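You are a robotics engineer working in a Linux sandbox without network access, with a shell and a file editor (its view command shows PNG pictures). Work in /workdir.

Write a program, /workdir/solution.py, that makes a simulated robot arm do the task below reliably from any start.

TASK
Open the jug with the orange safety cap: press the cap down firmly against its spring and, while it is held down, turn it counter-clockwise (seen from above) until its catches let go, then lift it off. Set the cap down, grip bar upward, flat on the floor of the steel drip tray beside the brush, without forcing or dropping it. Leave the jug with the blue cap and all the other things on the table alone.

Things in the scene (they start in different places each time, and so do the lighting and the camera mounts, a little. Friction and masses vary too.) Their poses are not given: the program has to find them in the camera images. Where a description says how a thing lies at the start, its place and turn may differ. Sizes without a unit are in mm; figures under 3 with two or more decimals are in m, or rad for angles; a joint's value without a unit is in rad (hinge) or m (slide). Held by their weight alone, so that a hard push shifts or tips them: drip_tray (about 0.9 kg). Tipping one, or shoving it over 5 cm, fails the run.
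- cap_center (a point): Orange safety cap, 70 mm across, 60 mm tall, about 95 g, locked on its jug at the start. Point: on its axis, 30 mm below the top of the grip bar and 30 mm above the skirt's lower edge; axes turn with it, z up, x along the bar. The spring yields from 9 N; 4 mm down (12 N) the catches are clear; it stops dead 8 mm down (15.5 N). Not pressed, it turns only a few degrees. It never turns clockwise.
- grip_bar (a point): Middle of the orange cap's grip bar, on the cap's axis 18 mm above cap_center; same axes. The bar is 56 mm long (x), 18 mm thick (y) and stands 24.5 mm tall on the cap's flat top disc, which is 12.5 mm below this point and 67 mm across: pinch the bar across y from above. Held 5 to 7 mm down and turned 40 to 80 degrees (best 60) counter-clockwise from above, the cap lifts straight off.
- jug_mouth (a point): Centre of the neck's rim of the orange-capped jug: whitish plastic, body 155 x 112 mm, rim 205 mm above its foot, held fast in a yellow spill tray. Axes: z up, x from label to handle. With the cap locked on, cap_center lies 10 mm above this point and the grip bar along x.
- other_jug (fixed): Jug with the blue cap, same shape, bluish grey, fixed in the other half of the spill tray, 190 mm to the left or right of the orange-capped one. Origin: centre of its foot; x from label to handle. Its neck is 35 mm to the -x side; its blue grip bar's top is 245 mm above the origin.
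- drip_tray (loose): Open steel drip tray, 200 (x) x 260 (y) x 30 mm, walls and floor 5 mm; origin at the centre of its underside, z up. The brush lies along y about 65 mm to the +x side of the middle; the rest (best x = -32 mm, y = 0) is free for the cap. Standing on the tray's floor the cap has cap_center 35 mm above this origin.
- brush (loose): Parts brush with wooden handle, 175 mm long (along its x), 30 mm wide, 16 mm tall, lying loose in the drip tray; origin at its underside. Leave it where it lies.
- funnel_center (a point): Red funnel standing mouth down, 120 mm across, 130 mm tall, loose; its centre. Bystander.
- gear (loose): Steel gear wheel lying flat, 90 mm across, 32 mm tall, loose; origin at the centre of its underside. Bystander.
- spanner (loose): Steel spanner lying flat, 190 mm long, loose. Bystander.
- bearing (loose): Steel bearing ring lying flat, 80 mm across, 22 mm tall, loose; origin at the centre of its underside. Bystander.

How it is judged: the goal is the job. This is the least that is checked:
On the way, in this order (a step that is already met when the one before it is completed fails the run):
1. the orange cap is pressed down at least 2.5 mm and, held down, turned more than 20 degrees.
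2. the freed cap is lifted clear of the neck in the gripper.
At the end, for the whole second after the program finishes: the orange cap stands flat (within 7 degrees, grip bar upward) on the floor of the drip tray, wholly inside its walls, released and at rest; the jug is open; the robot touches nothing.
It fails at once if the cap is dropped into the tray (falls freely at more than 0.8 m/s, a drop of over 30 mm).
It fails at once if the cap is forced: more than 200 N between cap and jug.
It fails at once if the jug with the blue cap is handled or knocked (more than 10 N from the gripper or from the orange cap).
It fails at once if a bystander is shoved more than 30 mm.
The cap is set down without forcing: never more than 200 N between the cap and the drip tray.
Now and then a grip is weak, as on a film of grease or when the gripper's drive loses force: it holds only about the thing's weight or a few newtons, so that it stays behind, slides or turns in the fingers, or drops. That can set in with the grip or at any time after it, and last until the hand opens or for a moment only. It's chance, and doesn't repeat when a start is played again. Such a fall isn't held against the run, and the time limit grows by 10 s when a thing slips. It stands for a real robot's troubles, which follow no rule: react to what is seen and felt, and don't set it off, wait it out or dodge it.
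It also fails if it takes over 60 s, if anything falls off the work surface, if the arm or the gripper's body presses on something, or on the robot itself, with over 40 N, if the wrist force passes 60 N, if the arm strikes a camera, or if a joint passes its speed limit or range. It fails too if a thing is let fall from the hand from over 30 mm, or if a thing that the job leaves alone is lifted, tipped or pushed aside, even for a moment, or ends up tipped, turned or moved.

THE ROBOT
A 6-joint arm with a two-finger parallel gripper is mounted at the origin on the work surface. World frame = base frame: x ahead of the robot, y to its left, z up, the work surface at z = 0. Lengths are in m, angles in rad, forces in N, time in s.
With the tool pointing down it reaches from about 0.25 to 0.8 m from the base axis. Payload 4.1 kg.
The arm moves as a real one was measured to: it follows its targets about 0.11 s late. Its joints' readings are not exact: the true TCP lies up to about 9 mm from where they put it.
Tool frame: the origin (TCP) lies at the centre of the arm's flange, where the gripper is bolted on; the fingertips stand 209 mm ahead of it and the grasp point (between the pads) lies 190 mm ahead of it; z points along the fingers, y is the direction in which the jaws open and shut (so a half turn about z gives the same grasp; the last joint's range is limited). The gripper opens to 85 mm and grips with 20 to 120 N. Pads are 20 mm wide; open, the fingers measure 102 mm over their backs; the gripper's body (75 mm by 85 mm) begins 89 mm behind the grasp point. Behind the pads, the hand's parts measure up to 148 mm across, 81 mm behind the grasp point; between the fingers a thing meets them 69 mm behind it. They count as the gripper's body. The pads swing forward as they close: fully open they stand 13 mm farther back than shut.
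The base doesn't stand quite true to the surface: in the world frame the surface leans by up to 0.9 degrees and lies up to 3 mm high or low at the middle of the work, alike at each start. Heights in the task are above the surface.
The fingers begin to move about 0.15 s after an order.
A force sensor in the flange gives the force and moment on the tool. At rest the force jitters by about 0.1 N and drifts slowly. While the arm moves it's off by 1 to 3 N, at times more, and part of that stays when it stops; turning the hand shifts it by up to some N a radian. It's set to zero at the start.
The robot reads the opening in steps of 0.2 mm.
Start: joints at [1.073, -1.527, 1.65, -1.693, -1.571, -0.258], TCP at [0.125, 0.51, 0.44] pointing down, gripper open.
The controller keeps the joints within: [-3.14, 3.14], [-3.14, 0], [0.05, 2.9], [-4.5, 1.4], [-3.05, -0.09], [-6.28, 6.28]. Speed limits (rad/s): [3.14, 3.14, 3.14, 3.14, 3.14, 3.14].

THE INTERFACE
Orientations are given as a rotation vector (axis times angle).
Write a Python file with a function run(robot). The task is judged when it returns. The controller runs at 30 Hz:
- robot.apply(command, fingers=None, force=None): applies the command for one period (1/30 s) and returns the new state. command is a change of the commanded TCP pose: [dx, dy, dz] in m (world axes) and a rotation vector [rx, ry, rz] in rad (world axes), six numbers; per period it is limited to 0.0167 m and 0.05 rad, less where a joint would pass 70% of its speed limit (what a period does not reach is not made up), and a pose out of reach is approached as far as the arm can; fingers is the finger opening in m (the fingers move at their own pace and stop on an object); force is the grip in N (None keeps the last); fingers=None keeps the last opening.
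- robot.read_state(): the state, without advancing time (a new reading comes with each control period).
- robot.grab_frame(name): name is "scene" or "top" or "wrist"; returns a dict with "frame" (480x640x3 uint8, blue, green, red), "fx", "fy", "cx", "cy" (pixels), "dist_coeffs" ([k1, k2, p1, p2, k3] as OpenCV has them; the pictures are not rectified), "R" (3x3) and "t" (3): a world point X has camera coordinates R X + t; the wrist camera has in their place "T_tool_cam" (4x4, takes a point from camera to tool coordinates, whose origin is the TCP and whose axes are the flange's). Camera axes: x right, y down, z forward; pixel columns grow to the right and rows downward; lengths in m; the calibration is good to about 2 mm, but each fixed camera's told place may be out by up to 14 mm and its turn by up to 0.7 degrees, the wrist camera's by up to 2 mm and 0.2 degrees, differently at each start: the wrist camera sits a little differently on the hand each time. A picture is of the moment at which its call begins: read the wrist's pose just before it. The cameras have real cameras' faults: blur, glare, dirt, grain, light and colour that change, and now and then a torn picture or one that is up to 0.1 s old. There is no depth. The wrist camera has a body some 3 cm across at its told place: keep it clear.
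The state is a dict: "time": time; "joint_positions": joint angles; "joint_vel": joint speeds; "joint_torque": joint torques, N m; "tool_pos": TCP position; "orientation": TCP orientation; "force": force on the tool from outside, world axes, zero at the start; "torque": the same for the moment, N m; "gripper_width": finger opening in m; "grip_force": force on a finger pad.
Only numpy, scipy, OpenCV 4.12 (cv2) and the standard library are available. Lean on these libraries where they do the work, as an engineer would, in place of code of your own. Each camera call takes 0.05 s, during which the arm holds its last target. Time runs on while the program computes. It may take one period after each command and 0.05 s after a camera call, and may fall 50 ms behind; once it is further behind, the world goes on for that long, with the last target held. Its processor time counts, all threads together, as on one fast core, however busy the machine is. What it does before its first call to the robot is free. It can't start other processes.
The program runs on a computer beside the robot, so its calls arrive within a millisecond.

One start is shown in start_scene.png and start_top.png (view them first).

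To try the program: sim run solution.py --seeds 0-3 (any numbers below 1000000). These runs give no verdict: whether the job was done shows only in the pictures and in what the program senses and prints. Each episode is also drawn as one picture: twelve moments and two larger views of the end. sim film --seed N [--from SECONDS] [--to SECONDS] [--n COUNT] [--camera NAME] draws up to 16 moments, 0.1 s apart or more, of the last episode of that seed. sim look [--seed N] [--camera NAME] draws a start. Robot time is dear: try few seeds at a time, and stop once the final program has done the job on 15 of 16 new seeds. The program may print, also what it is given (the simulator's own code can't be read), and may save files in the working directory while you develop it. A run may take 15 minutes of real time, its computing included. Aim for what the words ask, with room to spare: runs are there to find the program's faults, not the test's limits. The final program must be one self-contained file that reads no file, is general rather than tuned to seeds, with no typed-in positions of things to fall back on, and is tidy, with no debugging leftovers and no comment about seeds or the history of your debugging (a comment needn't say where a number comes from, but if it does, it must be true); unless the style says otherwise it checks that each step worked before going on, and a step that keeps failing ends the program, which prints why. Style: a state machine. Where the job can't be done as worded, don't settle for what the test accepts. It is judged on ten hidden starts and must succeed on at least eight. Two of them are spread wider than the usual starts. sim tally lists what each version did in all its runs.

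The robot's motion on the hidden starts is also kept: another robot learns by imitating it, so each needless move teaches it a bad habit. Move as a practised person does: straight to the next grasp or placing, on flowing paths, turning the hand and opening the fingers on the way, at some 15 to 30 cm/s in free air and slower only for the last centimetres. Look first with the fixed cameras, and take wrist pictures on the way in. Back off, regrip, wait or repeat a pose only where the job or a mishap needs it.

```bash
cd /workdir; ls -la; sim --help; nproc; python3 -V
```

View /workdir/start_scene.png

View /workdir/start_top.png

```text
total 680
drwxr-xr-x  3 agent agent   4096 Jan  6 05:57 .
drwxr-xr-x 23 root  root    4096 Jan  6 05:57 ..
drwxr-xr-x  2 agent agent   4096 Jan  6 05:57 pics
-rw-r--r--  1 agent agent 387747 Jan  1  1970 start_scene.png
-rw-r--r--  1 agent agent 291491 Jan  1  1970 start_top.png
usage: sim [-h] {run,look,film,tally} ...

positional arguments:
  {run,look,film,tally}

options:
  -h, --help            show this help message and exit
4
Python 3.13.15
```

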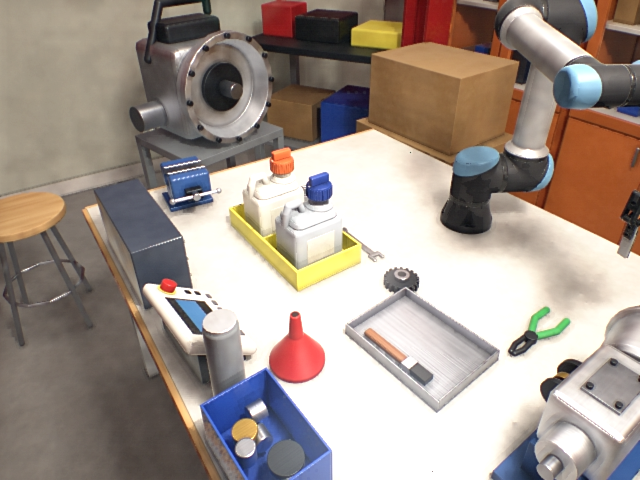

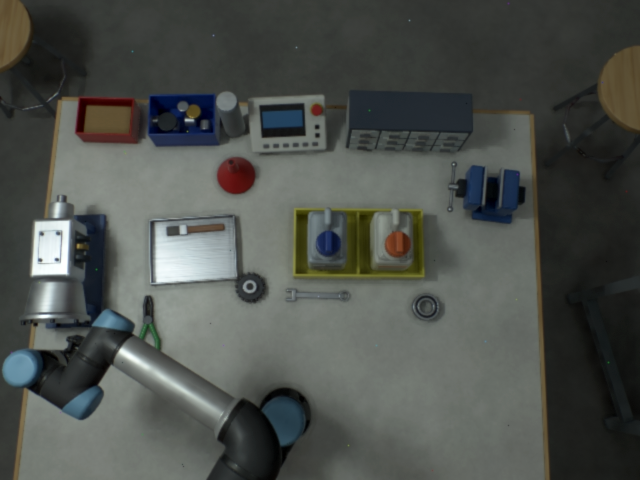

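```bash
cd /workdir; for c in run look film tally; do sim $c --help; done; sim tally; sim look --seed 1; ls pics; python3 -c "import cv2,scipy,numpy;print(cv2.__version__,scipy.__version__,numpy.__version__)"; pip list 2>/dev/null
```

```text
usage: sim run [-h] [--seeds SEEDS] [--film] program

positional arguments:
  program

options:
  -h, --help     show this help message and exit
  --seeds SEEDS
  --film
usage: sim look [-h] [--seed SEED] [--camera CAMERA]

options:
  -h, --help       show this help message and exit
  --seed SEED
  --camera CAMERA
usage: sim film [-h] [--seed SEED] [--from START] [--to STOP] [--n N]
                [--camera CAMERA]

options:
  -h, --help       show this help message and exit
  --seed SEED
  --from START
  --to STOP
  --n N
  --camera CAMERA
usage: sim tally [-h] [program]

positional arguments:
  program

options:
  -h, --help  show this help message and exit
no runs yet
picture: /workdir/pics/look_1.png
look_1.png
4.12.0 1.16.1 2.3.5
```

```bash
cd /workdir; for s in 2 3 4 5 6 7; do sim look --seed $s --camera top; done; sim look --seed 1 --camera wrist; ls -la pics
```

View /workdir/pics/look_1.png

```text
picture: /workdir/pics/look_2.png
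picture: /workdir/pics/look_3.png
picture: /workdir/pics/look_4.png
picture: /workdir/pics/look_5.png
picture: /workdir/pics/look_6.png
picture: /workdir/pics/look_7.png
picture: /workdir/pics/look_8.png
total 2636
drwxr-xr-x 2 agent agent   4096 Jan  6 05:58 .
drwxr-xr-x 3 agent agent   4096 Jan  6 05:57 ..
-rw-r--r-- 1 agent agent 388325 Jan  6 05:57 look_1.png
-rw-r--r-- 1 agent agent 375271 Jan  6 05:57 look_2.png
-rw-r--r-- 1 agent agent 323674 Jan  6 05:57 look_3.png
-rw-r--r-- 1 agent agent 294162 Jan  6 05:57 look_4.png
-rw-r--r-- 1 agent agent 300325 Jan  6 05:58 look_5.png
-rw-r--r-- 1 agent agent 383300 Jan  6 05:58 look_6.png
-rw-r--r-- 1 agent agent 303220 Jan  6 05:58 look_7.png
-rw-r--r-- 1 agent agent 305684 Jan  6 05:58 look_8.png
```

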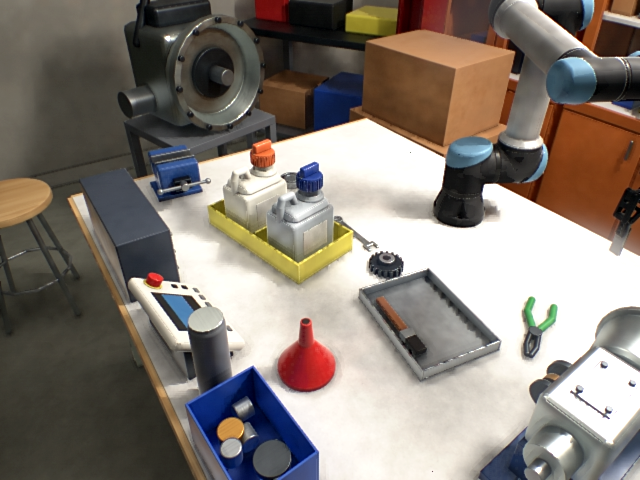

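```bash
cd /workdir; python3 -c "
import cv2,numpy as np
im=[cv2.imread(f'pics/look_{i}.png') for i in range(2,8)]
cv2.imwrite('m.png',np.vstack([np.hstack(im[:3]),np.hstack(im[3:])]))"
```

View /workdir/m.png

View /workdir/pics/look_8.png

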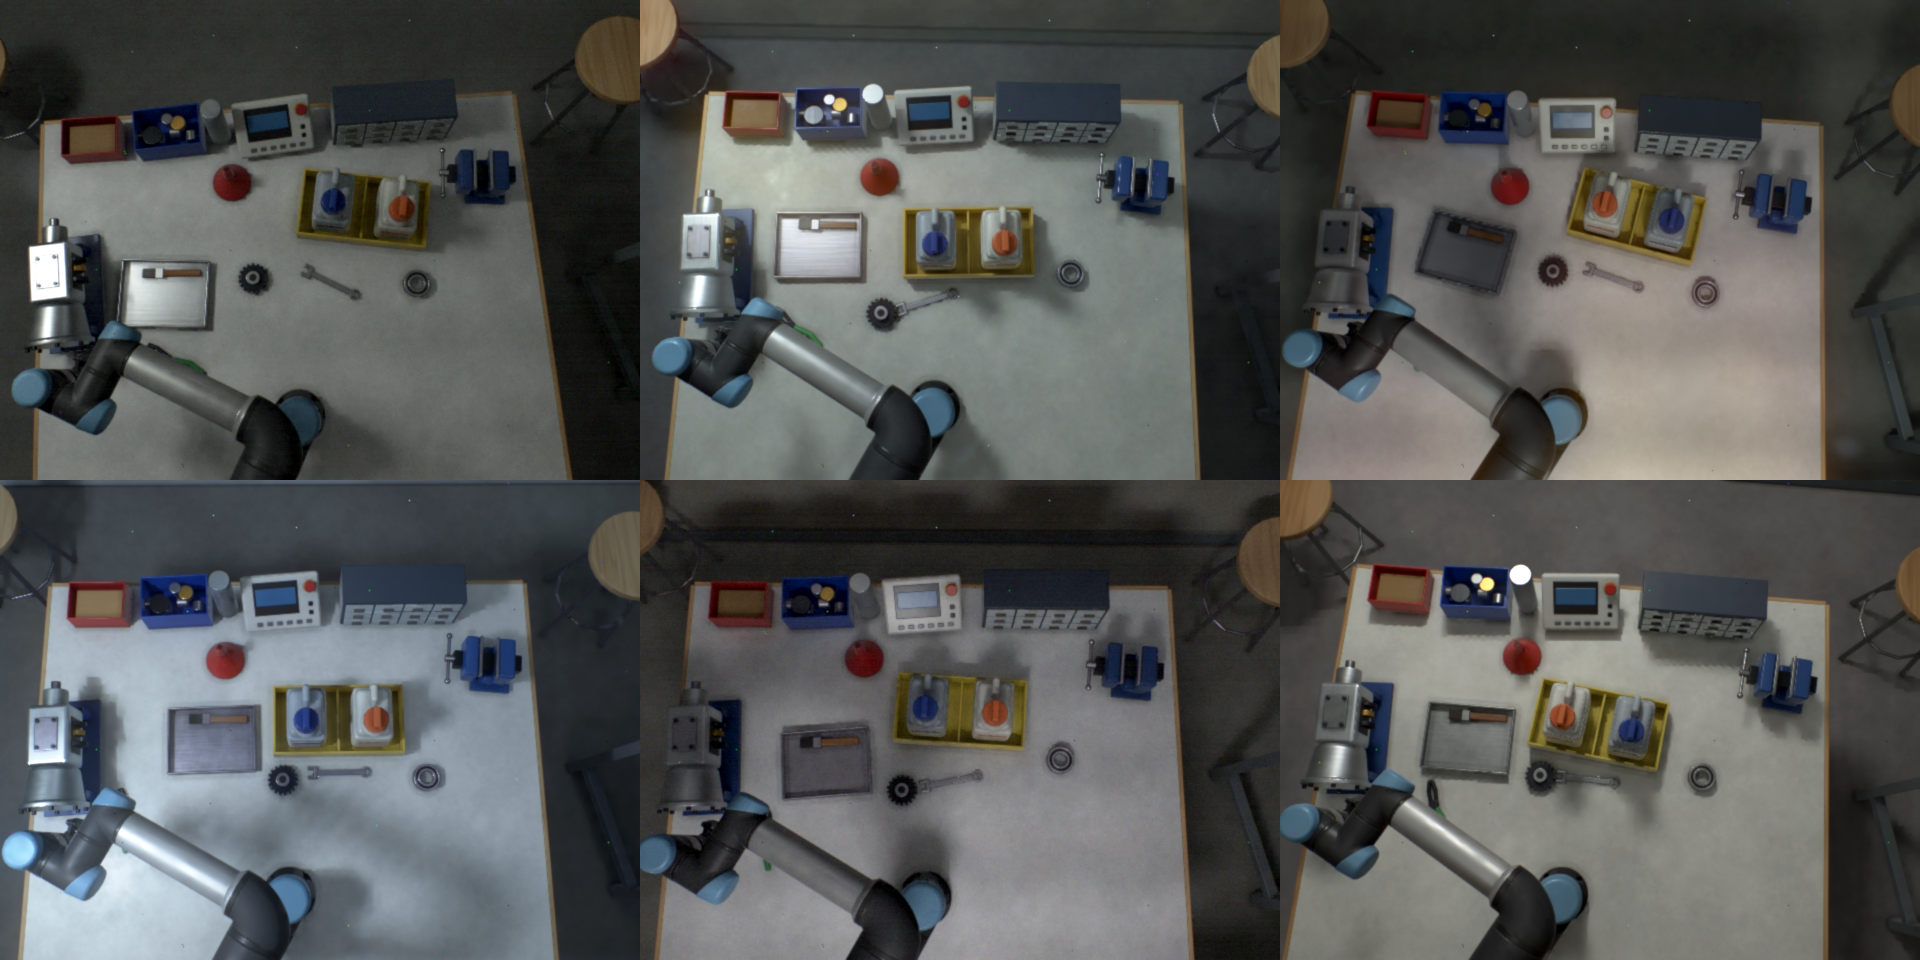

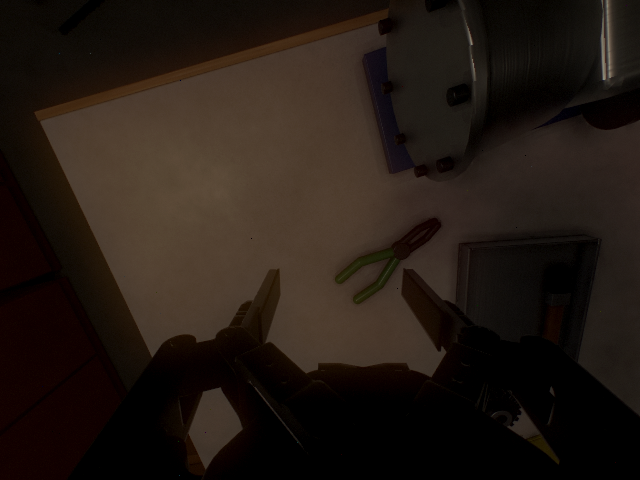

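```bash
cd /workdir; mkdir -p data; cat > cap0.py <<'E'
import pickle,time,os,glob
def run(robot):
    s=robot.read_state()
    d={'state':s}
    for n in ('top','scene','wrist'):
        d[n]=[robot.grab_frame(n) for _ in range(3)]
    pickle.dump(d,open('/workdir/data/s_%d.pkl'%time.time_ns(),'wb'))
    print(s)
    for n in ('top','scene','wrist'):
        print(n,{k:v for k,v in d[n][0].items() if k!='frame'})
E
time sim run cap0.py --seeds 0-1; ls data
```

```text
seed 0: ran (1.75 s)
  peaks (forces smoothed over 0.04 s; joint_speed as a share of its limit): {'wrist_N': 0.02, 'joint_speed': 0.0}
  printed:
    {'time': 0.0, 'joint_positions': array([ 1.072896, -1.527108,  1.649616, -1.6932  , -1.5708  , -0.25812 ]), 'joint_vel': array([ 0.00056109, -0.00031938, -0.0009087 , -0.00032502, -0.00045856,
           -0.00027426]), 'joint_torque': array([ 2.57377288e-01, -2.48909708e+01, -2.29312711e+01, -2.52241057e+00,
           -1.74260582e-04,  7.48758313e-03]), 'tool_pos': array([0.12469651, 0.50997834, 0.43965494]), 'orientation': array([ 2.47115172e+00,  1.93977644e+00, -1.48176138e-04]), 'force': array([0., 0., 0.]), 'torque': array([-4.40678449e-05, -6.20048656e-04,  3.75073880e-04]), 'grip_force': 0.0, 'gripper_width': 0.085432}
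    top {'fx': 608.2933333333333, 'fy': 607.6533333333333, 'cx': 315.44666666666666, 'cy': 242.64666666666668, 'dist_coeffs': array([0., 0., 0., 0., 0.]), 'R': array([[-0.02591404, -0.99965213,  0.00490746],
           [-0.97807082,  0.02433915, -0.20684556],
           [ 0.20665416, -0.01016005, -0.9783613 ]]), 't': array([-0.07079521,  0.50097873,  1.72838171])}
    scene {'fx': 479.2, 'fy': 479.2, 'cx': 321.4, 'cy': 210.7, 'dist_coeffs': array([ 0.16, -0.22,  0.  ,  0.  ,  0.  ]), 'R': array([[-0.8363006 ,  0.54826603,  0.00238072],
           [ 0.30388392,  0.46713651, -0.83032406],
           [-0.45635059, -0.69367705, -0.55727578]]), 't': array([0.41471002, 0.01418503, 1.50856322])}
    wrist {'fx': 268.5133333333333, 'fy': 268.5133333333333, 'cx': 319.5, 'cy': 239.5, 'dist_coeffs': array([0., 0., 0., 0., 0.]), 'T_tool_cam': array([[ 7.72912081e-04, -9.68945086e-01, -2.47274791e-01,
             7.30128122e-02],
           [ 9.99999701e-01,  7.41101015e-04,  2.21719581e-04,
            -1.55684602e-02],
           [-3.15784995e-05, -2.47274889e-01,  9.68945369e-01,
             1.99902414e-02],
           [ 0.00000000e+00,  0.00000000e+00,  0.00000000e+00,
             1.00000000e+00]])}
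seed 1: ran (1.75 s)
  peaks (forces smoothed over 0.04 s; joint_speed as a share of its limit): {'wrist_N': 0.02, 'joint_speed': 0.0}
  printed:
    {'time': 0.0, 'joint_positions': array([ 1.072896, -1.527096,  1.649604, -1.693212, -1.5708  , -0.258096]), 'joint_vel': array([-1.10259568e-04,  1.53874946e-04, -7.65509949e-04,  3.86250419e-05,
            1.40959188e-03,  5.72829418e-04]), 'joint_torque': array([ 2.61433149e-01, -2.49154965e+01, -2.29220142e+01, -2.51963300e+00,
            2.04935058e-02,  1.74233340e-02]), 'tool_pos': array([0.12469952, 0.50998387, 0.43965591]), 'orientation': array([ 2.47117874e+00,  1.93974973e+00, -1.30868942e-04]), 'force': array([0., 0., 0.]), 'torque': array([0.00718672, 0.00479087, 0.00270803]), 'grip_force': 0.0, 'gripper_width': 0.085432}
    top {'fx': 608.2933333333333, 'fy': 607.6533333333333, 'cx': 315.44666666666666, 'cy': 242.64666666666668, 'dist_coeffs': array([0., 0., 0., 0., 0.]), 'R': array([[-3.40476572e-02, -9.99395985e-01, -6.95864300e-03],
           [-9.76570604e-01,  3.47487592e-02, -2.12373209e-01],
           [ 2.12486737e-01, -4.35204024e-04, -9.77163854e-01]]), 't': array([-0.0355516 ,  0.48707692,  1.745992  ])}
    scene {'fx': 479.2, 'fy': 479.2, 'cx': 321.4, 'cy': 210.7, 'dist_coeffs': array([ 0.16, -0.22,  0.  ,  0.  ,  0.  ]), 'R': array([[-0.82922906,  0.55889008, -0.00458785],
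           [ 0.31047971,  0.45380434, -0.83526281],
           [-0.46473811, -0.69404863, -0.54983178]]), 't': array([ 0.42089428, -0.00909825,  1.47557475])}
    wrist {'fx': 268.5133333333333, 'fy': 268.5133333333333, 'cx': 319.5, 'cy': 239.5, 'dist_coeffs': array([0., 0., 0., 0., 0.]), 'T_tool_cam': array([[ 7.72912081e-04, -9.68945086e-01, -2.47274791e-01,
             7.30128147e-02],
           [ 9.99999701e-01,  7.41101015e-04,  2.21719581e-04,
            -1.55684964e-02],
           [-3.15784995e-05, -2.47274889e-01,  9.68945369e-01,
             1.99914940e-02],
           [ 0.00000000e+00,  0.00000000e+00,  0.00000000e+00,
             1.00000000e+00]])}
2 run
s_1799215110267842958.pkl
s_1799215111243457620.pkl

real	0m7.411s
user	0m0.020s
sys	0m0.012s
```

```bash
cd /workdir; sed -i 's/range(3)/range(2)/; /print/d' cap0.py; sed -i '$d' cap0.py; cat cap0.py; sim run cap0.py --seeds 2-13 | grep -c ran; cat > mont.py <<'E'
import pickle,glob,cv2,numpy as np,sys
D=[pickle.load(open(f,'rb')) for f in sorted(glob.glob('data/s_*.pkl'))]
for n in ('top','scene'):
    im=[d[n][0]['frame'] for d in D[-6:]]
    cv2.imwrite(f'm_{n}.png',np.vstack([np.hstack(im[:3]),np.hstack(im[3:])]))
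E
python3 mont.py
```

View /workdir/m_top.png

View /workdir/m_scene.png

```text
import pickle,time,os,glob
def run(robot):
    s=robot.read_state()
    d={'state':s}
    for n in ('top','scene','wrist'):
        d[n]=[robot.grab_frame(n) for _ in range(2)]
    pickle.dump(d,open('/workdir/data/s_%d.pkl'%time.time_ns(),'wb'))
12
```

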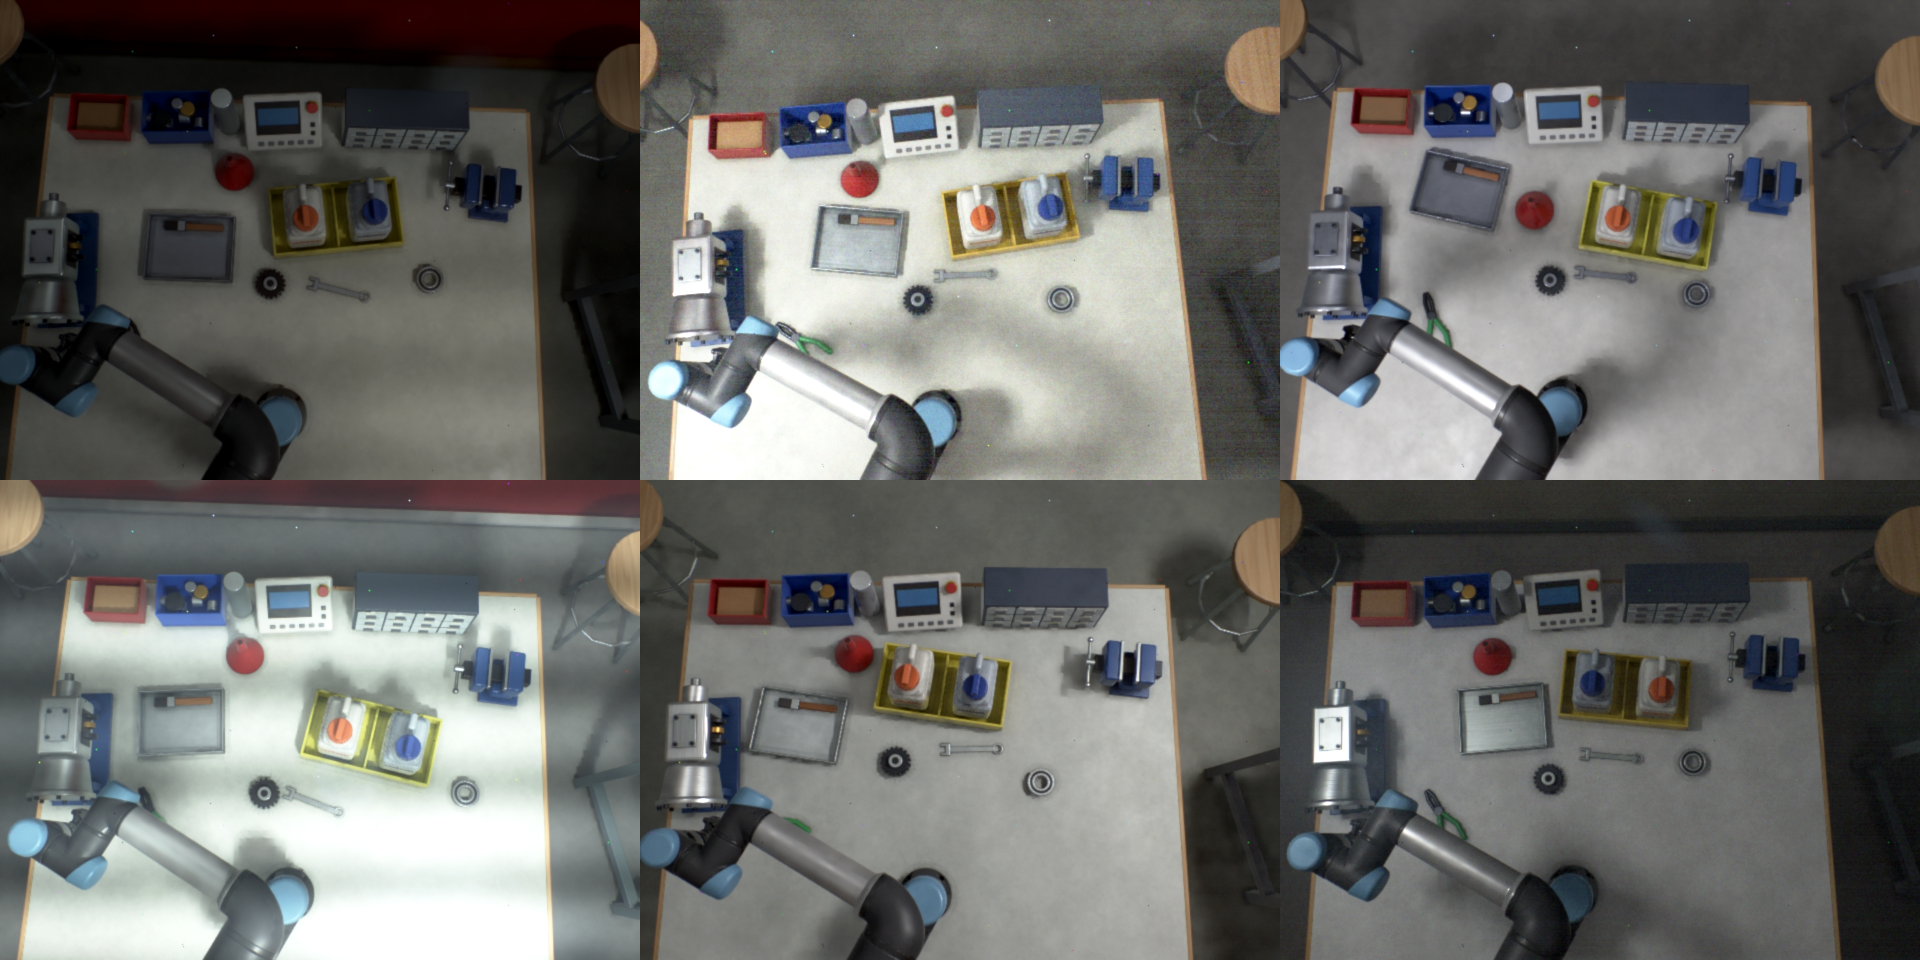

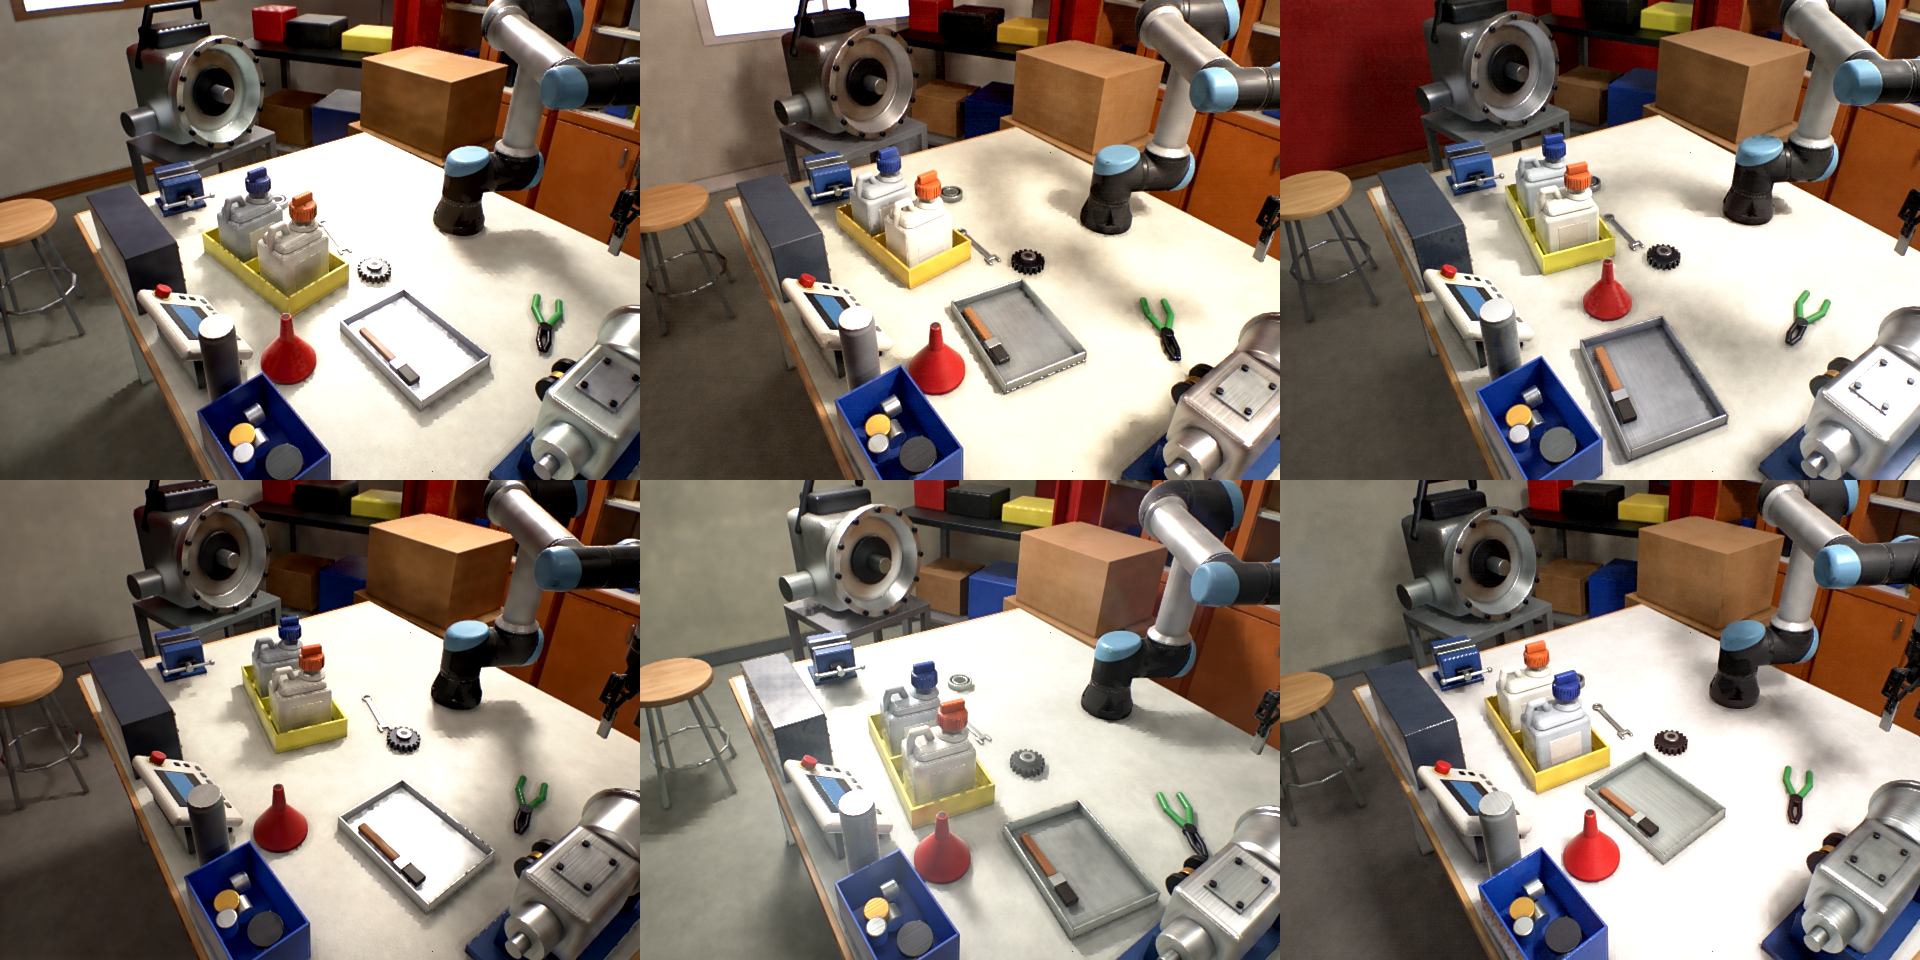

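```bash
cd /workdir; cat > per.py <<'E'
import cv2, numpy as np
from scipy.spatial.transform import Rotation
class View:
    def __init__(s, shot, state=None):
        s.image=shot['frame']
        s.K=np.array([[shot['fx'],0,shot['cx']],[0,shot['fy'],shot['cy']],[0,0,1.]])
        s.dist=np.asarray(shot['dist_coeffs'],float)
        if 'T_tool_cam' in shot:
            T=shot['T_tool_cam']; Rt=Rotation.from_rotvec(state['orientation']).as_matrix()
            s.R=(Rt@T[:3,:3]).T; s.eye=state['tool_pos']+Rt@T[:3,3]
        else:
            s.R=np.asarray(shot['R']); s.eye=-s.R.T@shot['t']
    def project(s,P):
        P=np.asarray(P,float); c=(P.reshape(-1,3)-s.eye)@s.R.T
        xy=c[:,:2]/np.maximum(c[:,2:],1e-3); r2=(xy**2).sum(1,keepdims=True)
        xy=xy*(1+s.dist[0]*r2+s.dist[1]*r2**2)
        return (xy*[s.K[0,0],s.K[1,1]]+s.K[:2,2]).reshape(P.shape[:-1]+(2,))
    def ortho(s,origin,yaw,z,size,step):
        c,n=np.cos(yaw),np.sin(yaw)
        A=np.array([[c*step,-n*step,origin[0]],[n*step,c*step,origin[1]],[0,0,z]]); A[:,2]-=s.eye
        H=s.R@A
        mx,my=cv2.initUndistortRectifyMap(s.K,s.dist,np.eye(3),np.linalg.inv(H),size,cv2.CV_32FC1)
        return cv2.remap(s.image,mx,my,cv2.INTER_LINEAR)
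E
cat > t1.py <<'E'
import pickle,glob
from per import *
D=[pickle.load(open(f,'rb')) for f in sorted(glob.glob('data/s_*.pkl'))]
rows=[]
for d in D:
    r=[]
    for n in('top','scene'):
        v=View(d[n][0]); o=v.ortho((0.2,-0.55),0,0.03,(230,380),0.003)
        r.append(o)
    rows.append(np.hstack(r))
rows+= [rows[0]*0]*2
cv2.imwrite('m.png',np.vstack([np.hstack(rows[i:i+4]) for i in range(0,16,4)]))
E
python3 t1.py
```

View /workdir/m.png

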